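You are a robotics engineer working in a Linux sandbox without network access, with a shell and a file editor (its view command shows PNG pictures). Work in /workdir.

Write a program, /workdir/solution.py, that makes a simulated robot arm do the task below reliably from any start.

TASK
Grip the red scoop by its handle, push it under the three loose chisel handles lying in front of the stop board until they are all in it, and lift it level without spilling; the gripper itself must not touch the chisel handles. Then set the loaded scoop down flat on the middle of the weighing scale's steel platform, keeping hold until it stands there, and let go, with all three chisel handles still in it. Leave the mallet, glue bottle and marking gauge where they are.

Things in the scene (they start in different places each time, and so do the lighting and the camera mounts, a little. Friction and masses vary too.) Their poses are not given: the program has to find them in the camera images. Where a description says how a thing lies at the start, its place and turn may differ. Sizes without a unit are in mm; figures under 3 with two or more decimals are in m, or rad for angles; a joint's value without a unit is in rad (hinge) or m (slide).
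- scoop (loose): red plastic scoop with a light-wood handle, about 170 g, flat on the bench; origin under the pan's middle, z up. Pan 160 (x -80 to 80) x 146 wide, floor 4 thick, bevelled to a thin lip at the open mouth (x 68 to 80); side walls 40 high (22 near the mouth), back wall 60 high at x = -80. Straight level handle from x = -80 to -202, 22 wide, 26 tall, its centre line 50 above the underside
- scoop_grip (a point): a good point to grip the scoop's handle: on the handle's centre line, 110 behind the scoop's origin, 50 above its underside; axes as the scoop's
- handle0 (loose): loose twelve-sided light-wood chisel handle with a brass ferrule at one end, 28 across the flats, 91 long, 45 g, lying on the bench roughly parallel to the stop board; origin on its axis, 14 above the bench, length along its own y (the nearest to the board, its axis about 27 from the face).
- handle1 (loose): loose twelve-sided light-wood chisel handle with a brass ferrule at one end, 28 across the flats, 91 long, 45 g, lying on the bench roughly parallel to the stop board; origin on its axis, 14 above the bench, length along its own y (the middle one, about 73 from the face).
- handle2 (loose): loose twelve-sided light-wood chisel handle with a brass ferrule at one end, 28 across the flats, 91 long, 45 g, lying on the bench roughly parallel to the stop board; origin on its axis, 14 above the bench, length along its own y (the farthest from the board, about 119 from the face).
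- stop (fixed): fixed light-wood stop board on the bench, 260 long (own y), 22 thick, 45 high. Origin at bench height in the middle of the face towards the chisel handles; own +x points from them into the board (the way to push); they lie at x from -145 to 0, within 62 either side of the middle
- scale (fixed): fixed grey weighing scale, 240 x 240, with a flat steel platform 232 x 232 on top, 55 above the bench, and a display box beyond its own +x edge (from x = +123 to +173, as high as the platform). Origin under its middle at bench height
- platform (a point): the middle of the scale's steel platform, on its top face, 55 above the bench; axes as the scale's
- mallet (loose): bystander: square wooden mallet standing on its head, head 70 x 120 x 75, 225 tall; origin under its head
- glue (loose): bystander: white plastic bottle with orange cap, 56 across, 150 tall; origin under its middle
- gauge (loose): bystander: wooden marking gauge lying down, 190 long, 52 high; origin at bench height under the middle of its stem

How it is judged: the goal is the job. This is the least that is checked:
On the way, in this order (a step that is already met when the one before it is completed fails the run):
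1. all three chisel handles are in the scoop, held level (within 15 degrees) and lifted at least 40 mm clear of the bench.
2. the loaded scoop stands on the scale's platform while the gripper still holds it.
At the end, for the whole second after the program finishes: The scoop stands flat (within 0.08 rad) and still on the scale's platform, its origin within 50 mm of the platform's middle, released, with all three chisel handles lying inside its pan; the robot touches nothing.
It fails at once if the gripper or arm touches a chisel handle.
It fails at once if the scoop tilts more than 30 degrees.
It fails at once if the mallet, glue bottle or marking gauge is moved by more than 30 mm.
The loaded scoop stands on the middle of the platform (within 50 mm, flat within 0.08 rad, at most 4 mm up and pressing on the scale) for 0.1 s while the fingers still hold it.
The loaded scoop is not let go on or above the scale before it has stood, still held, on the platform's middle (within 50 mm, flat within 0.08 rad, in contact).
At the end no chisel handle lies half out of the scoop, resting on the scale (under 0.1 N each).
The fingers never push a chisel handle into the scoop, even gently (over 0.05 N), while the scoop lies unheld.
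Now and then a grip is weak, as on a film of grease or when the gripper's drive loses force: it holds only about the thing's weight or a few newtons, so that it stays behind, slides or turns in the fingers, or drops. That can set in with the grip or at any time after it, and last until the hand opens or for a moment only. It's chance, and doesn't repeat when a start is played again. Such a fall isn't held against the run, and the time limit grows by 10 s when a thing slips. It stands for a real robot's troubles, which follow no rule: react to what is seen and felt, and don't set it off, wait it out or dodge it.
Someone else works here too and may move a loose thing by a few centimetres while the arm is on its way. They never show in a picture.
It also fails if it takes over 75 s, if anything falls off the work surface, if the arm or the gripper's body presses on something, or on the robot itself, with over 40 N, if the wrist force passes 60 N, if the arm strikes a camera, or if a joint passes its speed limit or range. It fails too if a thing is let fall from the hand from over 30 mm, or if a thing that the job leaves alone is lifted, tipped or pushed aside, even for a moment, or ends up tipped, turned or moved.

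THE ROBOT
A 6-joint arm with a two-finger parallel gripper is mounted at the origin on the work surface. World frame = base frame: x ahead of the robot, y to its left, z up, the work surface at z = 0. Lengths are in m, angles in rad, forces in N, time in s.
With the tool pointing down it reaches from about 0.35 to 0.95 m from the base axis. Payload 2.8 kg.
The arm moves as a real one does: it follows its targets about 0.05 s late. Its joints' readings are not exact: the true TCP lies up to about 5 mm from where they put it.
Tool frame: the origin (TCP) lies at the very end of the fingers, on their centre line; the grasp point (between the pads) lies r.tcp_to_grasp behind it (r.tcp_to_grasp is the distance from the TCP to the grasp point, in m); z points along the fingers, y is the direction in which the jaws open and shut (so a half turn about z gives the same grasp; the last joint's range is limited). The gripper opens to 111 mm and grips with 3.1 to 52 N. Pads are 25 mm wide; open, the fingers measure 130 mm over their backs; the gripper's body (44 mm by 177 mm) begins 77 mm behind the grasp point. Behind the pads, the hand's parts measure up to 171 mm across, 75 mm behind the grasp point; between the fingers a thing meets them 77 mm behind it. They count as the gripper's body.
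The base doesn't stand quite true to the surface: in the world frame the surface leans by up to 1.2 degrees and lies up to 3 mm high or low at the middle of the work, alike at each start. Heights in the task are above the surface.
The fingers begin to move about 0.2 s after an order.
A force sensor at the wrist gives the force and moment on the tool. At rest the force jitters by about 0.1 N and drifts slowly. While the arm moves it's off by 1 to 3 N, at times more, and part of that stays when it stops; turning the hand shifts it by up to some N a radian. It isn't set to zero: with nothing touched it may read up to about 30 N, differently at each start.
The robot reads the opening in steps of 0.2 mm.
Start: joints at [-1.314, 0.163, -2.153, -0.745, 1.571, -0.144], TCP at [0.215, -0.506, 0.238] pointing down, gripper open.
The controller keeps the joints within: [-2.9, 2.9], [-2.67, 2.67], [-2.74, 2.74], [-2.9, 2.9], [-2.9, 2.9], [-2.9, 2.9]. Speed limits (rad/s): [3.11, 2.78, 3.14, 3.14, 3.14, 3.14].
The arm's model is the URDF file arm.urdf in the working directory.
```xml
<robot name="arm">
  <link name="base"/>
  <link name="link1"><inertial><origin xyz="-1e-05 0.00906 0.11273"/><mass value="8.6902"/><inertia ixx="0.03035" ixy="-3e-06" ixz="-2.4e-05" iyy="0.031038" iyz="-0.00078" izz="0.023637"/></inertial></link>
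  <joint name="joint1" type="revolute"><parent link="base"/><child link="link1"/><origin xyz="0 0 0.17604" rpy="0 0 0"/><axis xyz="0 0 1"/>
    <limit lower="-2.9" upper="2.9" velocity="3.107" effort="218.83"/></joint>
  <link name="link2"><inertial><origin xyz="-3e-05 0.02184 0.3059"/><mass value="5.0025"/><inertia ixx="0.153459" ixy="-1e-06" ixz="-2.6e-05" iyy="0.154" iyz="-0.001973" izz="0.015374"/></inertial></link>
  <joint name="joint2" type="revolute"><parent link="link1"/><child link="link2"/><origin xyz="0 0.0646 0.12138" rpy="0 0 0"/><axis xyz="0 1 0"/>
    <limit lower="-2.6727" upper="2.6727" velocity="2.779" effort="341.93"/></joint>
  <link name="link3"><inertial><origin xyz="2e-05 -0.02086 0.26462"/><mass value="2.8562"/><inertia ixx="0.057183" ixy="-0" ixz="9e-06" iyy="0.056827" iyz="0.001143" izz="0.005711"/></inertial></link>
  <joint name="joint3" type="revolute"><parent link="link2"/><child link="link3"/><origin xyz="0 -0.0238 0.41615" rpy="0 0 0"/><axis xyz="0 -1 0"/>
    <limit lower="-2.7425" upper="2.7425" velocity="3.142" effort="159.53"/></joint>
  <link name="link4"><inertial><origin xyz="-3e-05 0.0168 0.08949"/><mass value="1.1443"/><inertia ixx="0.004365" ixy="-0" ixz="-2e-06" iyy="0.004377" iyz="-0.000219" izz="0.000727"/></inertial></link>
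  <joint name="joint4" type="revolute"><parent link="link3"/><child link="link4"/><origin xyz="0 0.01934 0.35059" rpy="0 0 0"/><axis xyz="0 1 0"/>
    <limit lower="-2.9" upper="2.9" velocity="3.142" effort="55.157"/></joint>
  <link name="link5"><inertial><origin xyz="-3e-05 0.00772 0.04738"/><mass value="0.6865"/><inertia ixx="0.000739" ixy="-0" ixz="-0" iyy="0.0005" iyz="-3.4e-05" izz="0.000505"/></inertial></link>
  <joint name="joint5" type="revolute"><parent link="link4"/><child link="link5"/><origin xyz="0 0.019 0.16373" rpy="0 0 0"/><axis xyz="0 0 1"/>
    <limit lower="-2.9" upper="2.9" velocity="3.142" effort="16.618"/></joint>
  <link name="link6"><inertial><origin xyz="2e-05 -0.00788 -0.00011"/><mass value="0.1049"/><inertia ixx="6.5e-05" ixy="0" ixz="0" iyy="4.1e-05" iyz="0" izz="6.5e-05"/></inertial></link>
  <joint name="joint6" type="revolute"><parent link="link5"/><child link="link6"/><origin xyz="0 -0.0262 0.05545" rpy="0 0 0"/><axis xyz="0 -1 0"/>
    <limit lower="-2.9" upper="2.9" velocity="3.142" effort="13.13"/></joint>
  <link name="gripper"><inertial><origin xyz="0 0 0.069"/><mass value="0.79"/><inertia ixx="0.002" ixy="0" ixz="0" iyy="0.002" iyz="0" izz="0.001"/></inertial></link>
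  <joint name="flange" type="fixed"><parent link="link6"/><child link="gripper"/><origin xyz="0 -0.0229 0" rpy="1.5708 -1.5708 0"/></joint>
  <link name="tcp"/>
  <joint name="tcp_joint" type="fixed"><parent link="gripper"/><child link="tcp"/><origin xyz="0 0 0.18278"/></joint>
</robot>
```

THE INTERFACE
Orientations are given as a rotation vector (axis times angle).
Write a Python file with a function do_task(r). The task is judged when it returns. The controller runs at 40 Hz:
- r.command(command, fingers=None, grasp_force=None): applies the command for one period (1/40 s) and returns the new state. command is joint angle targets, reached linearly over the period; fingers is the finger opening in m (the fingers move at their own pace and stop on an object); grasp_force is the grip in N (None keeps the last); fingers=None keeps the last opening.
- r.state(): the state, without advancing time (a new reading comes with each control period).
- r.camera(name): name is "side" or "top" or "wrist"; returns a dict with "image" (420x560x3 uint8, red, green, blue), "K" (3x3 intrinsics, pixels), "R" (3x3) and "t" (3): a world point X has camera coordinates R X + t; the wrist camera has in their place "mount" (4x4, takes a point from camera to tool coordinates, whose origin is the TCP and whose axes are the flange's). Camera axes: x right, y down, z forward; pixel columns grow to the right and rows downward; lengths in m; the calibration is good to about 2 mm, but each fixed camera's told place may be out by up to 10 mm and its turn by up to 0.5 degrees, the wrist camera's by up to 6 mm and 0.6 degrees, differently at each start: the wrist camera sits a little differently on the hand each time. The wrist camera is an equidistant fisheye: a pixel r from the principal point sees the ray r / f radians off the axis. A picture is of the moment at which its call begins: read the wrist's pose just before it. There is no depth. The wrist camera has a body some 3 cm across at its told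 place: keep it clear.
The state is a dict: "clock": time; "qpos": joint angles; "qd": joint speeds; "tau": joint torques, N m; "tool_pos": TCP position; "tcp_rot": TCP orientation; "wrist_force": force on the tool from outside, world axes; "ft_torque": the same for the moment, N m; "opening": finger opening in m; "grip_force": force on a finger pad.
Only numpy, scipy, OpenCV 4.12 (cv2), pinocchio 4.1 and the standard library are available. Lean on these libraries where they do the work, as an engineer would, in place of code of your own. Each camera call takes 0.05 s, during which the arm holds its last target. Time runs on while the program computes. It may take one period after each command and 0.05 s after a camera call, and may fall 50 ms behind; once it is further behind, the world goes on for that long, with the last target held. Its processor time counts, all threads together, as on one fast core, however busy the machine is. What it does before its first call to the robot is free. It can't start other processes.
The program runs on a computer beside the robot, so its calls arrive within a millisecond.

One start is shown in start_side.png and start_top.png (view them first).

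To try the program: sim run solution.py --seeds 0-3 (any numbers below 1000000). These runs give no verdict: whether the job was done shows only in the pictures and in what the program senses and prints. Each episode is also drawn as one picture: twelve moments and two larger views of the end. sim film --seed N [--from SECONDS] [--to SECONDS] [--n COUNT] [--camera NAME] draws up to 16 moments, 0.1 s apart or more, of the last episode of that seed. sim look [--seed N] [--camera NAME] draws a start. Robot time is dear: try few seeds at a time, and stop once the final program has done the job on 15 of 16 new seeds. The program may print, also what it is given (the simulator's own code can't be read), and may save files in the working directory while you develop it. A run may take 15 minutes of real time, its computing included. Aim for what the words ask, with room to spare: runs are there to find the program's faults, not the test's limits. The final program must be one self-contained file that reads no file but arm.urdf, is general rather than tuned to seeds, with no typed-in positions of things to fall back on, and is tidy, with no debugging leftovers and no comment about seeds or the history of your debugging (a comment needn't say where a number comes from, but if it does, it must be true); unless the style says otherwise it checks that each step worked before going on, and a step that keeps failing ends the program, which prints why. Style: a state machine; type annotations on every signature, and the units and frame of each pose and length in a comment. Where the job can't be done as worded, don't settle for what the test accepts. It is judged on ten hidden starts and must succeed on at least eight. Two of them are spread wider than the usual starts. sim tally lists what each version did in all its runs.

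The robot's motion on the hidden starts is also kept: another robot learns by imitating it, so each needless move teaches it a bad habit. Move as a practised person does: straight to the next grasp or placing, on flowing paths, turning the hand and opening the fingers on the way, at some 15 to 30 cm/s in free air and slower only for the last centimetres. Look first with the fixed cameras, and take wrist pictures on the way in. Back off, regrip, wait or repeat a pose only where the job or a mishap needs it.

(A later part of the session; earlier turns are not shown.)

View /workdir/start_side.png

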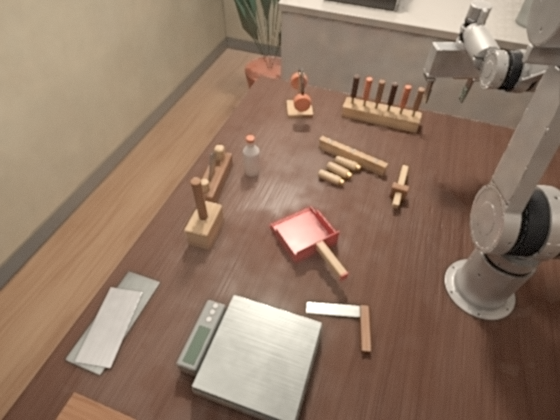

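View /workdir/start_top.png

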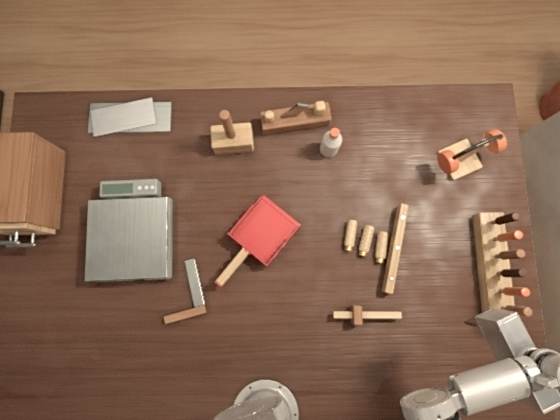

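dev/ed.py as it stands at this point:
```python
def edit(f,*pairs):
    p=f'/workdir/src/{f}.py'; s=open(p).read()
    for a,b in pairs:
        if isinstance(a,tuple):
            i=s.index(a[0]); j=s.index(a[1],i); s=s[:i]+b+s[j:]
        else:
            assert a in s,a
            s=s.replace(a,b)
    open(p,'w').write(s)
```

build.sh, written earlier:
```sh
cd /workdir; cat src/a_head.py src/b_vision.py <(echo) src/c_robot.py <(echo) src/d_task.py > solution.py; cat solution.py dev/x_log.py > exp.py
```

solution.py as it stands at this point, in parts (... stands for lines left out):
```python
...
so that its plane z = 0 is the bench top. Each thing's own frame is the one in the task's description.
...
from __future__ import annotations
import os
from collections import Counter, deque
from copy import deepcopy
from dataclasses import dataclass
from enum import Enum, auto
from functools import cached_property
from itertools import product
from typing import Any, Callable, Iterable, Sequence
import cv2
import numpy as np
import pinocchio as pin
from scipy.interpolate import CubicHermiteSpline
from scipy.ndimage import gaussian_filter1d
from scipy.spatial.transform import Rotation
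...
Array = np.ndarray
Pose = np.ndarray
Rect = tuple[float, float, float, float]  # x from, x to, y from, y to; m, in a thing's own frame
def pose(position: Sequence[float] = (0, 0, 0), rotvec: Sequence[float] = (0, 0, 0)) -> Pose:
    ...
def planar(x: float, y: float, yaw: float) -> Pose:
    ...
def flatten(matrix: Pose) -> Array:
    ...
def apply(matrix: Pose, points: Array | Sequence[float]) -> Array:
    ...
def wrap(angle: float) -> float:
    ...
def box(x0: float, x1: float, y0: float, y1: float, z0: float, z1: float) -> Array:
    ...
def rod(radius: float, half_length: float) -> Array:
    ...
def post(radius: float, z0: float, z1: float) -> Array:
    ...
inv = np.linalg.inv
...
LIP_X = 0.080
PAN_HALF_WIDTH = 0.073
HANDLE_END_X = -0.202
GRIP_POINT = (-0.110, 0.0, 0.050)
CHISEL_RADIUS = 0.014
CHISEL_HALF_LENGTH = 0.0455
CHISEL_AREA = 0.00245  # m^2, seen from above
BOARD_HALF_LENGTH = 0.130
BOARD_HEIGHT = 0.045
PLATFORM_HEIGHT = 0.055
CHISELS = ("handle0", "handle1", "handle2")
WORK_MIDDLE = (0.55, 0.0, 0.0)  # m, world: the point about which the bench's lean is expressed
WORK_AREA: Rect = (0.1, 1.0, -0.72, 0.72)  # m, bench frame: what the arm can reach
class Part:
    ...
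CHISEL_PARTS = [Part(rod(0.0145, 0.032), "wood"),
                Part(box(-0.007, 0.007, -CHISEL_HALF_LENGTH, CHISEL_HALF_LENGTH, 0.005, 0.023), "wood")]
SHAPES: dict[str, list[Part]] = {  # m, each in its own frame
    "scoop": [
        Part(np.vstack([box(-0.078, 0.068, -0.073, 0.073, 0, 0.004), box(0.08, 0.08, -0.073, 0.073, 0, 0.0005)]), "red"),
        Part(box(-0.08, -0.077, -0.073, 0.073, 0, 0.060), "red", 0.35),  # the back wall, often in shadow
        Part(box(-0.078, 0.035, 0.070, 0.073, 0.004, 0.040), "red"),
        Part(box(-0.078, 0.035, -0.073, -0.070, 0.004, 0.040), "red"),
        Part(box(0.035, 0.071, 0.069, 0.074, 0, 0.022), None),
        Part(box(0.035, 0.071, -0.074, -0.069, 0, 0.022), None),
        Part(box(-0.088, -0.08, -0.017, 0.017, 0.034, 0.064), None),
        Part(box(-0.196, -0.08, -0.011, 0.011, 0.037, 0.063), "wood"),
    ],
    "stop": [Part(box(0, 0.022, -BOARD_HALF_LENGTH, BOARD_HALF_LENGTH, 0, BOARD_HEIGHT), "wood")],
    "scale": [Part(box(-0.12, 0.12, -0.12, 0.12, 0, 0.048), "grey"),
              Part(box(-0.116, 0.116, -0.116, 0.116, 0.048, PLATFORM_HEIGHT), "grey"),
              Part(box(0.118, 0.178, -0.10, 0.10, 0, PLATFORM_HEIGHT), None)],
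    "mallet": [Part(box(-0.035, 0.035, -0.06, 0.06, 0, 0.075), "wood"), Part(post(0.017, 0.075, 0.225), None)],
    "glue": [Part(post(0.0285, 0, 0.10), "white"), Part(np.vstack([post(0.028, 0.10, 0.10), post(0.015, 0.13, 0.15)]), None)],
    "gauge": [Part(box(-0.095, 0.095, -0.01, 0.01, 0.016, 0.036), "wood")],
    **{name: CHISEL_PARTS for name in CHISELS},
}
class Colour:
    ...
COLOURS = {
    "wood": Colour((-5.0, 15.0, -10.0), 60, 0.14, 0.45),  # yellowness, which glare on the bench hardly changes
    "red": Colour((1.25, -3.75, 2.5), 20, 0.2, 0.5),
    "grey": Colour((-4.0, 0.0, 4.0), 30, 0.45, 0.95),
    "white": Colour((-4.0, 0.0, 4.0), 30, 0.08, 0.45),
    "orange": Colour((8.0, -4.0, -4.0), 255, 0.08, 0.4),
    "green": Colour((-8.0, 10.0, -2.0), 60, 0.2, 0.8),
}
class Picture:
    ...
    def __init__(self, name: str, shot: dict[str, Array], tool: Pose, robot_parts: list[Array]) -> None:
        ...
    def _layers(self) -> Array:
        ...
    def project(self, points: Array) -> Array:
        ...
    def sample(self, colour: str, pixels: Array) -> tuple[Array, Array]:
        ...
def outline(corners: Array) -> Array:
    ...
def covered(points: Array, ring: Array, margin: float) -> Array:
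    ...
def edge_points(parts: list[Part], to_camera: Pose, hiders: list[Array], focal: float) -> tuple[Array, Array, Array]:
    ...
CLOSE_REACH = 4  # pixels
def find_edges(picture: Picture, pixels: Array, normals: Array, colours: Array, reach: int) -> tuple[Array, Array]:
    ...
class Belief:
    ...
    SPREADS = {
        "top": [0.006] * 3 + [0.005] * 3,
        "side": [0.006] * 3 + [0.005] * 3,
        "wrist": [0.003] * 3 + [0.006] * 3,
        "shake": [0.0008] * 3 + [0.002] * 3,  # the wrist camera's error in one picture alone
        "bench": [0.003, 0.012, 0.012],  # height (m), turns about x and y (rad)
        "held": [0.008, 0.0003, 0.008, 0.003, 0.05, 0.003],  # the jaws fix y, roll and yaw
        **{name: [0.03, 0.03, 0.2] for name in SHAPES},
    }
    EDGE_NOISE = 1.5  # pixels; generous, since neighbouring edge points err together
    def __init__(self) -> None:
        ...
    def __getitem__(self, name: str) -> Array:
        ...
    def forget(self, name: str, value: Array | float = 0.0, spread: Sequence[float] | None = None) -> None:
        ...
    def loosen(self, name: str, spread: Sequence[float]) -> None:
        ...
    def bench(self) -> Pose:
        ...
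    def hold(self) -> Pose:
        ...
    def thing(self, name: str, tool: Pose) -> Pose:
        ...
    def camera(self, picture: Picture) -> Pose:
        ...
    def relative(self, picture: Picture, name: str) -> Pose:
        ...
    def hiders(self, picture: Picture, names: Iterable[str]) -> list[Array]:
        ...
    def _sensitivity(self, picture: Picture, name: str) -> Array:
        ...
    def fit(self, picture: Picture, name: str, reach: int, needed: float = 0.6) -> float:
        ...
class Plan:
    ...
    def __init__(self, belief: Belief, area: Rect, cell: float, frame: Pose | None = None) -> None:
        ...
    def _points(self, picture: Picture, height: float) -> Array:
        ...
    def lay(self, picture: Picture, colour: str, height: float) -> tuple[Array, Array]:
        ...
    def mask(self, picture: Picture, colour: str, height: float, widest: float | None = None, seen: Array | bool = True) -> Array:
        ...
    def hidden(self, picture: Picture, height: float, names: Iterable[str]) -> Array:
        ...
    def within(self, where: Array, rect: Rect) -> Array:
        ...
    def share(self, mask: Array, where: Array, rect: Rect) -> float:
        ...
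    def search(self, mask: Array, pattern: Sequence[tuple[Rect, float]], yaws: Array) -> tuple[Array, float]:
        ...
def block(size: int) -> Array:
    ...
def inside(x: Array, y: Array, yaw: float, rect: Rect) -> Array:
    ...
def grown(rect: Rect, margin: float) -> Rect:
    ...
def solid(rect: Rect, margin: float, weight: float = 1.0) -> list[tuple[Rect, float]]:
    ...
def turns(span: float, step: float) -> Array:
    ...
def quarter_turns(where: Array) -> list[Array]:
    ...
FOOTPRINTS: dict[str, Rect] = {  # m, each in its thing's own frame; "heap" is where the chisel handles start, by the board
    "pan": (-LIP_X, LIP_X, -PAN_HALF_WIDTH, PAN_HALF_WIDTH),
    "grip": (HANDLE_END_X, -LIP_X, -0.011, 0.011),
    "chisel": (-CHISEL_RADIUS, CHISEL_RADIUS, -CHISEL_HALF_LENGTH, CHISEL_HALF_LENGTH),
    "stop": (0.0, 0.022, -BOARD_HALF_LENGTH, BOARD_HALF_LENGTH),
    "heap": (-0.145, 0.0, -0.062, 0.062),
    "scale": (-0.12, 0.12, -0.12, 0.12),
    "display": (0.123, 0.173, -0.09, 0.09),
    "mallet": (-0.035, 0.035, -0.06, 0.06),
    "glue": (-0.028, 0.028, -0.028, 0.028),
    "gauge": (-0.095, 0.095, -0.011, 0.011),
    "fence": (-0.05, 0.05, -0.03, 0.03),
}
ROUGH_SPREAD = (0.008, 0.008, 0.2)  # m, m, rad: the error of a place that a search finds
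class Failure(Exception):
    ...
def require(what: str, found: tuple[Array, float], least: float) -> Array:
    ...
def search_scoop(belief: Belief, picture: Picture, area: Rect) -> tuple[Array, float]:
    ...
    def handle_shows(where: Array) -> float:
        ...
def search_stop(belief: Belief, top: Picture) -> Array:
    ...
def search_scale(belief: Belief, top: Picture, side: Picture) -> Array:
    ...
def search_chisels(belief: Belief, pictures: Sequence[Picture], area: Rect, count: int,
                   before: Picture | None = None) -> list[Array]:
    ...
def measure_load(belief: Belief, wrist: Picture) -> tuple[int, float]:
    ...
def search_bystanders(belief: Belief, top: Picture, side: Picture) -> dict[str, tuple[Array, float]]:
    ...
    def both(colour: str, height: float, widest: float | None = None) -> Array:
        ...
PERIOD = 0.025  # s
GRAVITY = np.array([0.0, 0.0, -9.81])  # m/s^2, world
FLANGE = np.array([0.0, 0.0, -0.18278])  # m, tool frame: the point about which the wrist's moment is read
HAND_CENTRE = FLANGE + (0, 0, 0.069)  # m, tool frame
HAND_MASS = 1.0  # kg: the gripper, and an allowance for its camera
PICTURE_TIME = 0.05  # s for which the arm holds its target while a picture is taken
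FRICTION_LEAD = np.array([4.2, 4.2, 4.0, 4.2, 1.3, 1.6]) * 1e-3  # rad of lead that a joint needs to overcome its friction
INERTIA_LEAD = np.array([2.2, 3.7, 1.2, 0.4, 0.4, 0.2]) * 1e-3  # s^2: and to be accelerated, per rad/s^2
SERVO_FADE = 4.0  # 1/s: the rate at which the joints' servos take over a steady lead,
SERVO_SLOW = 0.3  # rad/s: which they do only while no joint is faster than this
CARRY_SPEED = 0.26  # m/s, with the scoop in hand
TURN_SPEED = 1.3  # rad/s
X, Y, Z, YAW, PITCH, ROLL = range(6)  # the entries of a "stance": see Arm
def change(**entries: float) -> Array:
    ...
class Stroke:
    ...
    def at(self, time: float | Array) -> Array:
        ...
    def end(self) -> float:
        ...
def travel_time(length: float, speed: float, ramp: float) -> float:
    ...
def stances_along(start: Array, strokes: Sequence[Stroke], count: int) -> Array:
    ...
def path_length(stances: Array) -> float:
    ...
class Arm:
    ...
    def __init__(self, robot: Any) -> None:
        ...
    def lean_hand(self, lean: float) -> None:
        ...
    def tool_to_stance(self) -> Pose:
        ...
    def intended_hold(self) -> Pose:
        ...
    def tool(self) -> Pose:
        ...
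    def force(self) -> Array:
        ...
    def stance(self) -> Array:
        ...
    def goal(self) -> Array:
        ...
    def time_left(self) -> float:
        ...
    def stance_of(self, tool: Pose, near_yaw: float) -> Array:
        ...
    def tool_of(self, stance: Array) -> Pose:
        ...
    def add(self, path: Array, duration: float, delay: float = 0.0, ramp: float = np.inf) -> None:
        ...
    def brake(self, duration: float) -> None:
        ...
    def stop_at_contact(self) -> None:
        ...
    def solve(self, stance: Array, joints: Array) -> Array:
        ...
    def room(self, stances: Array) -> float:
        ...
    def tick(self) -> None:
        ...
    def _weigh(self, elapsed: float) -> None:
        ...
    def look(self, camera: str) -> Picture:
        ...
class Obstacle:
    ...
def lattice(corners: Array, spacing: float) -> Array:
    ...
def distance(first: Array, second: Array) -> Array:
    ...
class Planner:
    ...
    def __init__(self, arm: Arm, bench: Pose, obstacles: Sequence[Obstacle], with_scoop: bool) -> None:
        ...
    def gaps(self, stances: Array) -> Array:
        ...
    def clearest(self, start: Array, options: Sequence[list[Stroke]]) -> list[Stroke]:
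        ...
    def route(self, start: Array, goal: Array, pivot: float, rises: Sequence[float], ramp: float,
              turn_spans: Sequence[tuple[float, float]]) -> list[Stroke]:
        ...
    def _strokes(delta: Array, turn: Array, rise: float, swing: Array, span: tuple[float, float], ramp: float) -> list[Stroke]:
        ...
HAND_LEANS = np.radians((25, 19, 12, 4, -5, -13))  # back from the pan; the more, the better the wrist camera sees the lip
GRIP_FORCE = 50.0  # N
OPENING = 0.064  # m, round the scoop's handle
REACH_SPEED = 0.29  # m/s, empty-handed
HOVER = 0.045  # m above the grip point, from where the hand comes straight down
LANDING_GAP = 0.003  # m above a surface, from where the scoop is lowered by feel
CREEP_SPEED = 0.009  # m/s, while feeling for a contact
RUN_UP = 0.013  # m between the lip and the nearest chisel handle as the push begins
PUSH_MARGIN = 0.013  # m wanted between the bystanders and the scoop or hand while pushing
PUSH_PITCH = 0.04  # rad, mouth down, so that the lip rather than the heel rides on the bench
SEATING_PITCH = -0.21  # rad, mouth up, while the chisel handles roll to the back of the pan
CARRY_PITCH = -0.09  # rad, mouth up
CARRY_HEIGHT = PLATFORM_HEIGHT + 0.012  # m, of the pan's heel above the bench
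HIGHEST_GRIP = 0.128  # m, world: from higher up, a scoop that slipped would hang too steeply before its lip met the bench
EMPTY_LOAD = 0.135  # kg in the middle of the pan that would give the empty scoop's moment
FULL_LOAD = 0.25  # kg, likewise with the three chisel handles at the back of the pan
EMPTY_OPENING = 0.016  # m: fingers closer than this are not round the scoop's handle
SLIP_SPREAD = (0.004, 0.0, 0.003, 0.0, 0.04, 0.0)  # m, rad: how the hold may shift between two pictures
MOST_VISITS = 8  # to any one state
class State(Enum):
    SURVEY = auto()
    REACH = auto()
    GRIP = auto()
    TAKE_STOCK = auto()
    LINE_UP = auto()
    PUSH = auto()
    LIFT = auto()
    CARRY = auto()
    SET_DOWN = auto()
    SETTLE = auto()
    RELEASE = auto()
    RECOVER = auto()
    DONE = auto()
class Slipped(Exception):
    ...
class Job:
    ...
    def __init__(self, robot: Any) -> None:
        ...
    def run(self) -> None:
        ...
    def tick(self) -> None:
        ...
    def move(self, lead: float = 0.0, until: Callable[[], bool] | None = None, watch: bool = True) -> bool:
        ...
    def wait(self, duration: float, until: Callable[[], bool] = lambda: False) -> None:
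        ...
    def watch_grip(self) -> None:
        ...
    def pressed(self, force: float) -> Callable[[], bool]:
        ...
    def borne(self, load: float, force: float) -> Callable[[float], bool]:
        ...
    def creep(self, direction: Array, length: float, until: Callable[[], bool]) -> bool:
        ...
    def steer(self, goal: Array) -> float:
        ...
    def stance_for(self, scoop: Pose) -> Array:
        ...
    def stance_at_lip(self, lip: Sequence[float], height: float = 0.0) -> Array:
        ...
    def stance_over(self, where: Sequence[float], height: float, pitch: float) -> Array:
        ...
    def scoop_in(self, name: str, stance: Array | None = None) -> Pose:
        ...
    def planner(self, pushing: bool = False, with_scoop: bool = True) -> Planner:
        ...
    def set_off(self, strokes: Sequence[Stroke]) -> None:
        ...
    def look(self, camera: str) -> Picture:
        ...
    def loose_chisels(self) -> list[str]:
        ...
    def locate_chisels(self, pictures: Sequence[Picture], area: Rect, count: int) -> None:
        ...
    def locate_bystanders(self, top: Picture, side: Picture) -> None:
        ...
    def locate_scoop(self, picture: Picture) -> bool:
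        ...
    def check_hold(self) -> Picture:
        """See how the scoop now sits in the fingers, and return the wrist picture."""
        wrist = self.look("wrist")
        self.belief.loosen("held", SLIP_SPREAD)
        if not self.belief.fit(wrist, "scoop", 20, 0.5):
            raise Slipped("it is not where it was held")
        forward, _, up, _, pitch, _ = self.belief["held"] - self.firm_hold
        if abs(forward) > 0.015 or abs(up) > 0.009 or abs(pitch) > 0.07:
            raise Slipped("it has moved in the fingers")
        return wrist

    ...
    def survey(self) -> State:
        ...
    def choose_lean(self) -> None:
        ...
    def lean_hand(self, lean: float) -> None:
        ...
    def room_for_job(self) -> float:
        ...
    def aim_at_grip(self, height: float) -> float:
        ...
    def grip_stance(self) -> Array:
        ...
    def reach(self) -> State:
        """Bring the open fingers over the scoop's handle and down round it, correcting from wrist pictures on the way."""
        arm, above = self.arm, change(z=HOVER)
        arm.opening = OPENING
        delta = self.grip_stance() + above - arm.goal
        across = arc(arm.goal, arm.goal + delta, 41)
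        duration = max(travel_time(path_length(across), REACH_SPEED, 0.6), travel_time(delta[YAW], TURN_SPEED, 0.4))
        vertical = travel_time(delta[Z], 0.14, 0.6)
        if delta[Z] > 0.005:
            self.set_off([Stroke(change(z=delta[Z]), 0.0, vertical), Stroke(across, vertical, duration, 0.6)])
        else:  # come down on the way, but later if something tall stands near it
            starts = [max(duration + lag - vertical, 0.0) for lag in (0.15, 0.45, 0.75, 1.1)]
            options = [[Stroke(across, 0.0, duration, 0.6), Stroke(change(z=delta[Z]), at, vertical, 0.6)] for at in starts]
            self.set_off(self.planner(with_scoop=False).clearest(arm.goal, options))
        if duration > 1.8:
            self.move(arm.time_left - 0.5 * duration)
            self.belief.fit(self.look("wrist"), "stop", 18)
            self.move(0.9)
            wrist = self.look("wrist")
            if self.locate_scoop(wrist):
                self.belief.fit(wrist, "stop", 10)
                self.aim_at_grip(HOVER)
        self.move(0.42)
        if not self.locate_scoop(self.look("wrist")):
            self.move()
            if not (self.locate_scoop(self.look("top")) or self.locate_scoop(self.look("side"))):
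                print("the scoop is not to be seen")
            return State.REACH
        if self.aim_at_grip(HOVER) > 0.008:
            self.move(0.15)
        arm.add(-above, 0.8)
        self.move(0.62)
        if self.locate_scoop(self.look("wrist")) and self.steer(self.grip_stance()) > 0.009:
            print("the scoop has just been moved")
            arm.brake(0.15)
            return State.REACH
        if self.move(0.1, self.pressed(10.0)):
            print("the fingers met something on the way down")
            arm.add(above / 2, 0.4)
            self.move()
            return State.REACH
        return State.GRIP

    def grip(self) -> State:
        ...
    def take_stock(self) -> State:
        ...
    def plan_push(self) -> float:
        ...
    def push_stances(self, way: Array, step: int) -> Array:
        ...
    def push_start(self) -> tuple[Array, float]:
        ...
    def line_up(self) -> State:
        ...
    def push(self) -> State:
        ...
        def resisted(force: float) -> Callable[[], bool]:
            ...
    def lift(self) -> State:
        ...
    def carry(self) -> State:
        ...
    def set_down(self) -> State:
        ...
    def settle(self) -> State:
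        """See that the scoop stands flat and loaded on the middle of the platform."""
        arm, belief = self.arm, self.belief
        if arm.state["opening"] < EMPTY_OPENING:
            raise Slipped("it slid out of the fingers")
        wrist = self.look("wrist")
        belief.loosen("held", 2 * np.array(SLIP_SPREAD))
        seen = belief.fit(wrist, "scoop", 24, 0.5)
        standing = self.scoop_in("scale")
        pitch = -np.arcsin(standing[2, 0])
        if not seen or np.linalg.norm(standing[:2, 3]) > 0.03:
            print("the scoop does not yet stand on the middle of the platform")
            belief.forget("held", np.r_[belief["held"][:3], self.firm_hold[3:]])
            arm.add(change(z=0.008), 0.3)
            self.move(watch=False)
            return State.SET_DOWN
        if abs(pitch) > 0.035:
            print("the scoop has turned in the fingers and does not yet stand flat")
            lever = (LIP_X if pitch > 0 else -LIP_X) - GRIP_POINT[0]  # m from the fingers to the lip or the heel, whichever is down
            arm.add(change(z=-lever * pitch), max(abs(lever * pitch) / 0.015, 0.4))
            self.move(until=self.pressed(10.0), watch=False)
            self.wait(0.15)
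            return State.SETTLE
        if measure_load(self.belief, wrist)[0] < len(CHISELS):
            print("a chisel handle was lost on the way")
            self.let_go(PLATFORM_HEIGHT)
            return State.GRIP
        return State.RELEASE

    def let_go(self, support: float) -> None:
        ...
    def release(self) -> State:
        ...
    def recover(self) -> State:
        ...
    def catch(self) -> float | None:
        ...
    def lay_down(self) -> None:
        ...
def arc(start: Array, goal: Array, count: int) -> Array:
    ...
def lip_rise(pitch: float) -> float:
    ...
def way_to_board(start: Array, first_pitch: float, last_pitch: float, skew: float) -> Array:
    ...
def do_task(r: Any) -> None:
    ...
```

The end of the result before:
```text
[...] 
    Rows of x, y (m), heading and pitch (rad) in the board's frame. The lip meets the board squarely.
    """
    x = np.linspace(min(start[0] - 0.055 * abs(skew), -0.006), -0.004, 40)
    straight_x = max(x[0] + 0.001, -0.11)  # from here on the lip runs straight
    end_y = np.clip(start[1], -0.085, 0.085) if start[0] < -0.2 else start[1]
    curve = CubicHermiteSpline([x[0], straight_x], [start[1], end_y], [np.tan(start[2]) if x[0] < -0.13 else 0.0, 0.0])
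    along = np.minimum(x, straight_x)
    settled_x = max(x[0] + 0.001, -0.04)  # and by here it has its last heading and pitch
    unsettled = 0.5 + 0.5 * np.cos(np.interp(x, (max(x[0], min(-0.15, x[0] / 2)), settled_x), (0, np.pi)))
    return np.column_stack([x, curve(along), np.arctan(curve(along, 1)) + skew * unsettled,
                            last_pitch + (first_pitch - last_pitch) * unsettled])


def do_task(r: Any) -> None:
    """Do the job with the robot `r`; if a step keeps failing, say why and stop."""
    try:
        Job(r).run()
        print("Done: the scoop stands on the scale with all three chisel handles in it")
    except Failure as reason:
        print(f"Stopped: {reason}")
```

```bash
cd /workdir && python - <<'E'
import sys
sys.path.insert(0,'dev')
from ed import edit
edit('d_task',
('self.belief.fit(self.look("wrist"), "stop", 18)','self.belief.fit(self.look("wrist"), "stop", 18, 0.45)'),
('self.belief.fit(wrist, "stop", 10)','self.belief.fit(wrist, "stop", 10, 0.45)'),
('fit(wrist, "scoop", 20, 0.5)','fit(wrist, "scoop", 20, 0.45)'),
("# m from the fingers to the lip or the heel, whichever is down","# m from the fingers to whichever end is down"))
E
sed -n 222,345p src/b_vision.py; bash dev/build.sh; awk 'length>130' solution.py; grep -n -i -E "seed|debug|pickle|open\(" solution.py; OMP_NUM_THREADS=1 python dev/t3.py 2>&1 | tail -45
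```

```text
        self.covariance[slot, :] = self.covariance[:, slot] = 0
        self.covariance[slot, slot] = np.square(self.SPREADS[name] if spread is None else spread)
        if name in SHAPES:
            self.placed.add(name)

    def loosen(self, name: str, spread: Sequence[float]) -> None:
        """Allow for an entry having changed by about so much since it was last seen."""
        self.covariance[self.slots[name], self.slots[name]] += np.square(spread)

    def bench(self) -> Pose:
        """Bench frame to world."""
        height, about_x, about_y = self["bench"]
        return pose(np.add(WORK_MIDDLE, (0, 0, height)), (about_x, about_y, 0)) @ pose(np.negative(WORK_MIDDLE))

    def hold(self) -> Pose:
        """Scoop to tool, while it is held."""
        shift, turn = np.split(self["held"], 2)
        return self.intended_hold @ pose(GRIP_POINT + shift, turn) @ pose(np.negative(GRIP_POINT))

    def thing(self, name: str, tool: Pose) -> Pose:
        """A thing's frame to world, with the tool at the given world pose."""
        if name == "scoop" and self.holding:
            return tool @ self.hold()
        return self.bench() @ planar(*self[name]) @ pose((0, 0, self.scoop_support if name == "scoop" else 0))

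    def camera(self, picture: Picture) -> Pose:
        """Camera frame to world."""
        if picture.name == "wrist":
            return picture.told @ pose(*np.split(self["wrist"] + self["shake"], 2))
        return pose(*np.split(self["arm"], 2)) @ picture.told @ pose(*np.split(self[picture.name], 2))

    def relative(self, picture: Picture, name: str) -> Pose:
        """A thing's frame to the camera's."""
        return inv(self.camera(picture)) @ self.thing(name, picture.tool)

    def hiders(self, picture: Picture, names: Iterable[str]) -> list[Array]:
        """Silhouettes (m, camera frame) of the robot and of the named things."""
        to_camera = inv(self.camera(picture))
        pieces = [apply(to_camera, corners) for corners in picture.robot_parts]
        for name in names:
            relative = self.relative(picture, name)
            pieces += [apply(relative, part.corners) for part in SHAPES[name]]
        return [outline(piece) for piece in pieces if piece[:, 2].max() > 0.02]

    def _sensitivity(self, picture: Picture, name: str) -> Array:
        """Derivative by the state of the thing's shift (m) and turn (rad) in the camera's frame."""
        own = ["held"] if name == "scoop" and self.holding else ["bench", name]
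        shared = "shake" if picture.name == "wrist" else "arm"
        back = inv(self.relative(picture, name))
        jacobian = np.zeros((6, len(self.mean)))
        for index in np.concatenate([self.slots[entry] for entry in [picture.name, shared, *own]]):
            self.mean[index] += 1e-6
            change = self.relative(picture, name) @ back
            self.mean[index] -= 1e-6
            jacobian[:, index] = np.r_[change[:3, 3], change[2, 1], change[0, 2], change[1, 0]] / 1e-6
        return jacobian

    def fit(self, picture: Picture, name: str, reach: int, needed: float = 0.6) -> float:
        """Fit a thing's silhouette to the picture, searching `reach` pixels to either side of it.

        Returns the share of the silhouette in view that then lies on edges; if that is less than `needed`,
        returns 0 and leaves the belief as it was.
        """
        focal = picture.intrinsics[0, 0]
        hiders = self.hiders(picture, [] if name == "scoop" else sorted(self.placed - {name}))  # red shows against all
        prior, information = self.mean.copy(), inv(self.covariance)
        close = min(reach, CLOSE_REACH)
        reaches = [reach, reach, max(reach // 2, close), max(reach // 4, close), close, close]
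        for round_number, reach in enumerate(reaches):
            relative = self.relative(picture, name)
            if relative[2, 3] < 0.1:
                break
            if round_number % 3 == 0:
                points, directions, owners = edge_points(SHAPES[name], relative, hiders, focal)
                colours = np.array([part.colour for part in SHAPES[name]])[owners]
                sensitivity = self._sensitivity(picture, name)
            if len(points) < 8:
                break
            seen = apply(relative, points)
            pixels = picture.project(seen)
            slopes = np.stack([picture.project(seen + 1e-5 * axis) - pixels for axis in np.eye(3)], axis=2) / 1e-5
            along = np.einsum("nij,nj->ni", slopes, directions @ relative[:3, :3].T)
            normals = np.column_stack([along[:, 1], -along[:, 0]]) / np.linalg.norm(along, axis=1)[:, None]
            offsets, in_view = find_edges(picture, pixels, normals, colours, reach)
            found = np.isfinite(offsets)
            if found.sum() < 8:
                break
            by_shift = np.einsum("ni,nij->nj", normals, slopes)[found]
            jacobian = np.hstack([by_shift, np.cross(seen[found], by_shift)]) @ sensitivity
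            step = np.zeros(len(prior))
            for tolerance in (reach, reach / 2, max(reach / 5, 1.0)):
                weights = (1 + ((offsets[found] - jacobian @ step) / tolerance) ** 2) ** -2 / self.EDGE_NOISE ** 2
                posterior = information + jacobian.T @ (jacobian * weights[:, None])
                step = np.linalg.solve(posterior, jacobian.T @ (weights * offsets[found]) + information @ (prior - self.mean))
            self.mean += step
        else:
            on_edges = (np.abs(offsets[in_view]) < 1.5).sum()
            expected = np.where(found, 1.0, np.array([part.plainness for part in SHAPES[name]])[owners])[in_view].sum()
            if on_edges >= max(needed * expected, 8):
                self.covariance = inv(posterior)
                return float(on_edges / expected)
        self.mean = prior
        return 0.0


# ---------------------------------------------------------------- searching the bench

class Plan:
    """A grid over a level plane, onto which pictures are laid so that things can be searched for by shape."""

    def __init__(self, belief: Belief, area: Rect, cell: float, frame: Pose | None = None) -> None:
        self.belief = belief
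        self.cell = cell  # m
        self.frame = belief.bench() if frame is None else frame  # the grid's frame to world
        self.x, self.y = np.meshgrid(np.arange(area[0], area[1], cell), np.arange(area[2], area[3], cell))

    def _points(self, picture: Picture, height: float) -> Array:
        """The grid's points at a height (m, grid frame), in the camera's frame."""
        to_camera = inv(self.belief.camera(picture)) @ self.frame
        return apply(to_camera, np.dstack([self.x, self.y, np.full_like(self.x, height)]))

    def lay(self, picture: Picture, colour: str, height: float) -> tuple[Array, Array]:
        """A colour's mix and the light (see Picture.sample) on the plane at a height (m, grid frame)."""
        return picture.sample(colour, picture.project(self._points(picture, height)))
0 3 [0.78 0.92 0.64 0.16 0.17] r 0.55 yaw -0.7 0.2  lean 25 push p0.04-0.04 skew0.20 y-3 sl0 | v0.34 T1.7 rise25 sw80 by20 oth13 room51 | v0.30 T3.3 rise0 sw0 by31 oth12 room82 | t 0.7 0.2 0.0
1 3 [0.72 0.87 0.57 0.05 0.23] r 0.47 yaw -0.8 0.4  lean 25 push p0.04-0.04 skew0.00 y0 sl6 | v0.14 T0.9 rise25 sw0 by56 oth13 room25 | v0.26 T2.7 rise0 sw79 by19 oth11 room27 | t 0.6 0.0 0.1 s:scoop
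2 3 [0.66 0.89 0.68 0.19 0.28] r 0.59 yaw -0.9 0.3  lean 25 push p0.04-0.04 skew0.00 y6 sl12 | v0.20 T1.7 rise26 sw0 by26 oth13 room71 | v0.32 T2.9 rise0 sw0 by25 oth11 room68 | t 0.6 0.0 0.0
3 3 [0.72 0.85 0.68 0.16 0.29] r 0.51 yaw -0.8 0.1  lean 25 push p0.04-0.04 skew0.00 y-2 sl49 | v0.11 T1.4 rise25 sw25 by95 oth10 room56 | v0.29 T2.9 rise0 sw0 by83 oth11 room59 | t 0.6 0.0 0.0
4 3 [0.85 0.93 0.69 0.09 0.21] r 0.51 yaw -0.5 0.1  lean 25 push p0.20-0.04 skew0.10 y4 sl1 | v0.21 T2.0 rise80 sw0 by14 oth15 room40 | v0.30 T3.0 rise0 sw50 by35 oth12 room95 | t 0.6 0.1 0.1
5 3 [0.69 0.91 0.62 0.13 0.29] r 0.46 yaw -1.0 0.0  lean 25 push p0.04-0.04 skew0.00 y5 sl29 | v0.26 T1.7 rise23 sw0 by43 oth9 room24 | v0.28 T2.7 rise1 sw0 by28 oth12 room127 | t 0.6 0.0 0.0
6 3 [0.76 0.81 0.69 0.06 0.18] r 0.56 yaw -0.7 0.2  lean 25 push p0.04-0.04 skew0.00 y3 sl53 | v0.19 T1.5 rise26 sw25 by38 oth13 room57 | v0.27 T3.0 rise0 sw0 by34 oth11 room125 | t 0.5 0.0 0.0 s:scoop s:glue
7 3 [0.82 0.87 0.66 0.18 0.34] r 0.60 yaw -0.2 0.0  lean 25 push p0.04-0.04 skew0.00 y-10 sl-2 | v0.25 T2.5 rise25 sw0 by26 oth13 room36 | v0.31 T3.4 rise0 sw50 by32 oth12 room124 | t 0.8 0.0 0.1
8 3 [0.68 0.4  0.71 0.13 0.25] r 0.44 yaw -0.5 0.1  lean 12 push p0.04-0.04 skew0.00 y-3 sl40 | v0.10 T1.6 rise25 sw24 by74 oth13 room-5 | v0.26 T2.8 rise0 sw0 by77 oth11 room27 | t 0.6 0.0 0.0 s:gauge
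9 3 [0.52 0.92 0.63 0.18 0.24] r 0.58 yaw -0.4 0.4  lean 25 push p0.04-0.04 skew0.00 y4 sl7 | v0.15 T1.7 rise25 sw25 by21 oth8 room44 | v0.27 T2.7 rise2 sw25 by21 oth12 room127 | t 0.6 0.0 0.0
10 3 [0.66 0.9  0.7  0.14 0.3 ] r 0.46 yaw -0.3 0.4  lean 25 push p0.04-0.04 skew0.00 y2 sl25 | v0.26 T2.2 rise25 sw0 by38 oth12 room9 | v0.29 T3.0 rise0 sw0 by39 oth11 room118 | t 0.6 0.0 0.0
11 3 [0.71 0.9  0.67 0.29 0.51] r 0.60 yaw -0.5 0.2  lean 25 push p0.10-0.04 skew0.00 y3 sl1 | v0.23 T1.8 rise60 sw0 by103 oth12 room40 | v0.27 T2.7 rise0 sw0 by121 oth11 room50 | t 0.6 0.1 0.0 s:scoop
12 3 [0.78 0.5  0.53 0.13 0.28] r 0.51 yaw -0.8 0.4  lean 25 push p0.04-0.04 skew0.00 y1 sl57 | v0.17 T1.2 rise25 sw0 by102 oth12 room65 | v0.26 T2.9 rise0 sw0 by80 oth12 room94 | t 0.6 0.0 0.0 s:glue
13 3 [0.68 0.88 0.63 0.2  0.32] r 0.58 yaw -0.6 0.2  lean 25 push p0.04-0.04 skew0.00 y5 sl12 | v0.20 T1.8 rise25 sw50 by25 oth13 room50 | v0.31 T3.0 rise0 sw0 by26 oth11 room125 | t 0.6 0.1 0.0
14 3 [0.61 0.65 0.57 0.08 0.24] r 0.63 yaw -0.7 0.2  lean 25 push p0.04-0.04 skew0.00 y4 sl31 | v0.28 T2.1 rise26 sw24 by32 oth13 room49 | v0.26 T3.7 rise0 sw0 by47 oth11 room57 | t 0.6 0.0 0.0 s:mallet
15 3 [0.71 0.66 0.73 0.14 0.29] r 0.52 yaw -0.2 0.4  lean 25 push p0.04-0.04 skew0.00 y1 sl20 | v0.11 T1.9 rise25 sw25 by27 oth8 room39 | v0.30 T2.8 rise0 sw0 by75 oth11 room86 | t 0.6 0.0 0.0
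16 3 [0.68 0.92 0.63 0.16 0.39] r 0.45 yaw -0.8 0.2  lean 25 push p0.10-0.04 skew0.00 y-10 sl1 | v0.30 T1.8 rise36 sw24 by14 oth8 room1 | v0.28 T3.3 rise0 sw24 by26 oth12 room98 | t 0.6 0.0 0.1
17 3 [0.71 0.87 0.63 0.05 0.3 ] r 0.49 yaw -0.9 0.2  lean 25 push p0.04-0.04 skew0.00 y1 sl57 | v0.26 T1.5 rise25 sw0 by72 oth13 room45 | v0.28 T3.4 rise0 sw0 by77 oth12 room125 | t 0.6 0.0 0.0
18 3 [0.63 0.87 0.7  0.15 0.27] r 0.63 yaw -0.5 0.0  lean 25 push p0.04-0.04 skew0.00 y2 sl12 | v0.26 T2.5 rise27 sw0 by31 oth13 room51 | v0.33 T3.7 rise0 sw0 by66 oth11 room100 | t 0.6 0.0 0.0 s:glue
19 3 [0.72 0.65 0.64 0.2  0.27] r 0.60 yaw -0.3 0.2  lean 25 push p0.04-0.04 skew0.00 y-9 sl14 | v0.19 T2.1 rise26 sw50 by33 oth13 room35 | v0.35 T3.6 rise0 sw0 by51 oth11 room81 | t 0.6 0.1 0.0 s:glue
20 3 [0.7  0.88 0.61 0.1  0.32] r 0.49 yaw -0.9 0.1  lean 25 push p0.04-0.04 skew0.00 y-5 sl28 | v0.12 T1.5 rise25 sw0 by24 oth13 room39 | v0.26 T3.4 rise0 sw0 by44 oth11 room85 | t 0.6 0.0 0.0
21 3 [0.7  0.86 0.68 0.19 0.26] r 0.52 yaw -0.7 0.0  lean 25 push p0.04-0.04 skew0.00 y3 sl52 | v0.17 T1.7 rise25 sw0 by55 oth11 room59 | v0.33 T3.3 rise1 sw0 by71 oth12 room70 | t 0.6 0.0 0.0
22 3 [0.69 0.83 0.58 0.08 0.31] r 0.52 yaw -0.3 0.2  lean 4 push p0.04-0.04 skew0.00 y4 sl41 | v0.22 T1.4 rise25 sw25 by54 oth13 room1 | v0.26 T3.0 rise2 sw0 by57 oth12 room37 | t 0.6 0.0 0.0
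23 3 [0.64 0.59 0.65 0.15 0.3 ] r 0.55 yaw -0.4 0.3  lean 25 push p0.04-0.04 skew0.00 y3 sl25 | v0.15 T2.1 rise50 sw0 by39 oth12 room41 | v0.35 T3.1 rise0 sw0 by86 oth12 room30 | t 0.6 0.1 0.0 s:glue
24 3 [0.64 0.89 0.61 0.08 0.34] r 0.44 yaw -0.9 0.2  lean 25 push p0.04-0.04 skew0.00 y-9 sl-19 | v0.30 T1.7 rise25 sw24 by-6 oth13 room0 | v0.29 T2.8 rise0 sw0 by-6 oth12 room126 | t 2.4 0.0 0.0
25 3 [0.62 0.46 0.73 0.14 0.28] r 0.61 yaw -0.7 0.2  lean 25 push p0.04-0.04 skew0.00 y-1 sl18 | v0.10 T1.7 rise25 sw25 by29 oth12 room52 | v0.31 T3.3 rise0 sw0 by32 oth11 room120 | t 0.6 0.0 0.0
26 3 [0.7  0.87 0.68 0.07 0.28] r 0.41 yaw -0.3 0.4  lean 5 push p0.04-0.04 skew0.00 y-1 sl21 | v0.22 T1.9 rise25 sw0 by44 oth12 room9 | v0.28 T3.1 rise0 sw0 by27 oth12 room168 | t 0.6 0.0 0.0
27 3 [0.77 0.65 0.7  0.16 0.25] r 0.50 yaw -0.6 0.1  lean 25 push p0.04-0.04 skew0.00 y-6 sl0 | v0.11 T1.3 rise25 sw25 by92 oth8 room35 | v0.26 T2.6 rise0 sw0 by93 oth11 room80 | t 0.6 0.0 0.0
28 3 [0.69 0.48 0.68 0.06 0.26] r 0.54 yaw -1.0 0.3  lean 19 push p0.20-0.20 skew0.30 y-7 sl-5 | v0.26 T2.1 rise56 sw0 by8 oth14 room98 | v0.30 T3.7 rise0 sw0 by22 oth12 room95 | t 2.3 0.0 0.0
29 3 [0.68 0.84 0.74 0.15 0.22] r 0.59 yaw -0.2 0.1  lean 25 push p0.04-0.04 skew0.00 y0 sl49 | v0.18 T2.0 rise50 sw0 by30 oth13 room36 | v0.26 T3.1 rise0 sw25 by38 oth11 room103 | t 0.6 0.1 0.0 s:glue
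30 3 [0.79 0.7  0.64 0.08 0.29] r 0.48 yaw -0.3 0.4  lean 25 push p0.04-0.04 skew0.00 y3 sl60 | v0.18 T1.9 rise27 sw0 by49 oth13 room22 | v0.30 T3.8 rise0 sw0 by57 oth11 room94 | t 0.6 0.0 0.0
31 3 [0.69 0.9  0.71 0.2  0.33] r 0.43 yaw -0.3 0.2  lean 4 push p0.04-0.04 skew0.00 y-5 sl32 | v0.20 T1.8 rise26 sw0 by51 oth10 room1 | v0.28 T3.4 rise0 sw0 by56 oth11 room165 | t 0.6 0.0 0.0
32 3 [0.73 0.89 0.66 0.13 0.29] r 0.43 yaw -0.8 0.2  lean 25 push p0.04-0.04 skew0.00 y6 sl71 | v0.26 T1.6 rise25 sw0 by81 oth13 room0 | v0.26 T3.2 rise0 sw0 by36 oth12 room96 | t 0.6 0.0 0.0
33 3 [0.68 0.9  0.64 0.09 0.24] r 0.61 yaw -0.6 0.1  lean 12 push p0.20-0.20 skew0.10 y-15 sl2 | v0.26 T2.1 rise54 sw0 by19 oth18 room108 | v0.32 T3.7 rise1 sw0 by32 oth12 room119 | t 1.5 0.0 0.0
34 3 [0.76 0.25 0.67 0.11 0.28] r 0.56 yaw -0.3 0.3  lean 25 push p0.04-0.04 skew0.00 y3 sl37 | v0.15 T2.1 rise49 sw0 by42 oth12 room36 | v0.29 T3.1 rise0 sw0 by48 oth11 room84 | t 0.6 0.1 0.0 s:glue
35 3 [0.81 0.91 0.67 0.13 0.25] r 0.60 yaw -0.9 0.1  lean 25 push p0.04-0.04 skew0.00 y0 sl32 | v0.21 T1.2 rise25 sw0 by63 oth8 room77 | v0.27 T2.7 rise0 sw0 by74 oth11 room46 | t 0.6 0.0 0.0
36 3 [0.7  0.34 0.66 0.07 0.3 ] r 0.48 yaw -0.4 0.2  lean 25 push p0.04-0.04 skew0.00 y2 sl26 | v0.25 T2.2 rise25 sw0 by41 oth12 room22 | v0.27 T3.3 rise0 sw50 by37 oth11 room122 | t 0.6 0.0 0.1
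37 3 [0.65 0.92 0.6  0.17 0.36] r 0.57 yaw -0.7 0.4  lean 25 push p0.04-0.04 skew0.00 y-4 sl95 | v0.10 T1.6 rise25 sw0 by38 oth12 room67 | v0.28 T3.1 rise0 sw0 by121 oth11 room123 | t 0.6 0.0 0.0
38 3 [0.67 0.48 0.67 0.19 0.29] r 0.45 yaw -0.3 0.1  lean 25 push p0.04-0.04 skew0.00 y-2 sl23 | v0.10 T1.6 rise25 sw25 by60 oth11 room5 | v0.26 T2.7 rise0 sw0 by63 oth11 room41 | t 0.6 0.0 0.0
39 3 [0.68 0.86 0.65 0.17 0.28] r 0.43 yaw -0.9 0.2  lean 12 push p0.04-0.04 skew0.00 y0 sl7 | v0.28 T1.9 rise23 sw24 by22 oth12 room-5 | v0.29 T3.4 rise0 sw80 by32 oth12 room171 | t 0.6 0.0 0.1 s:mallet
```

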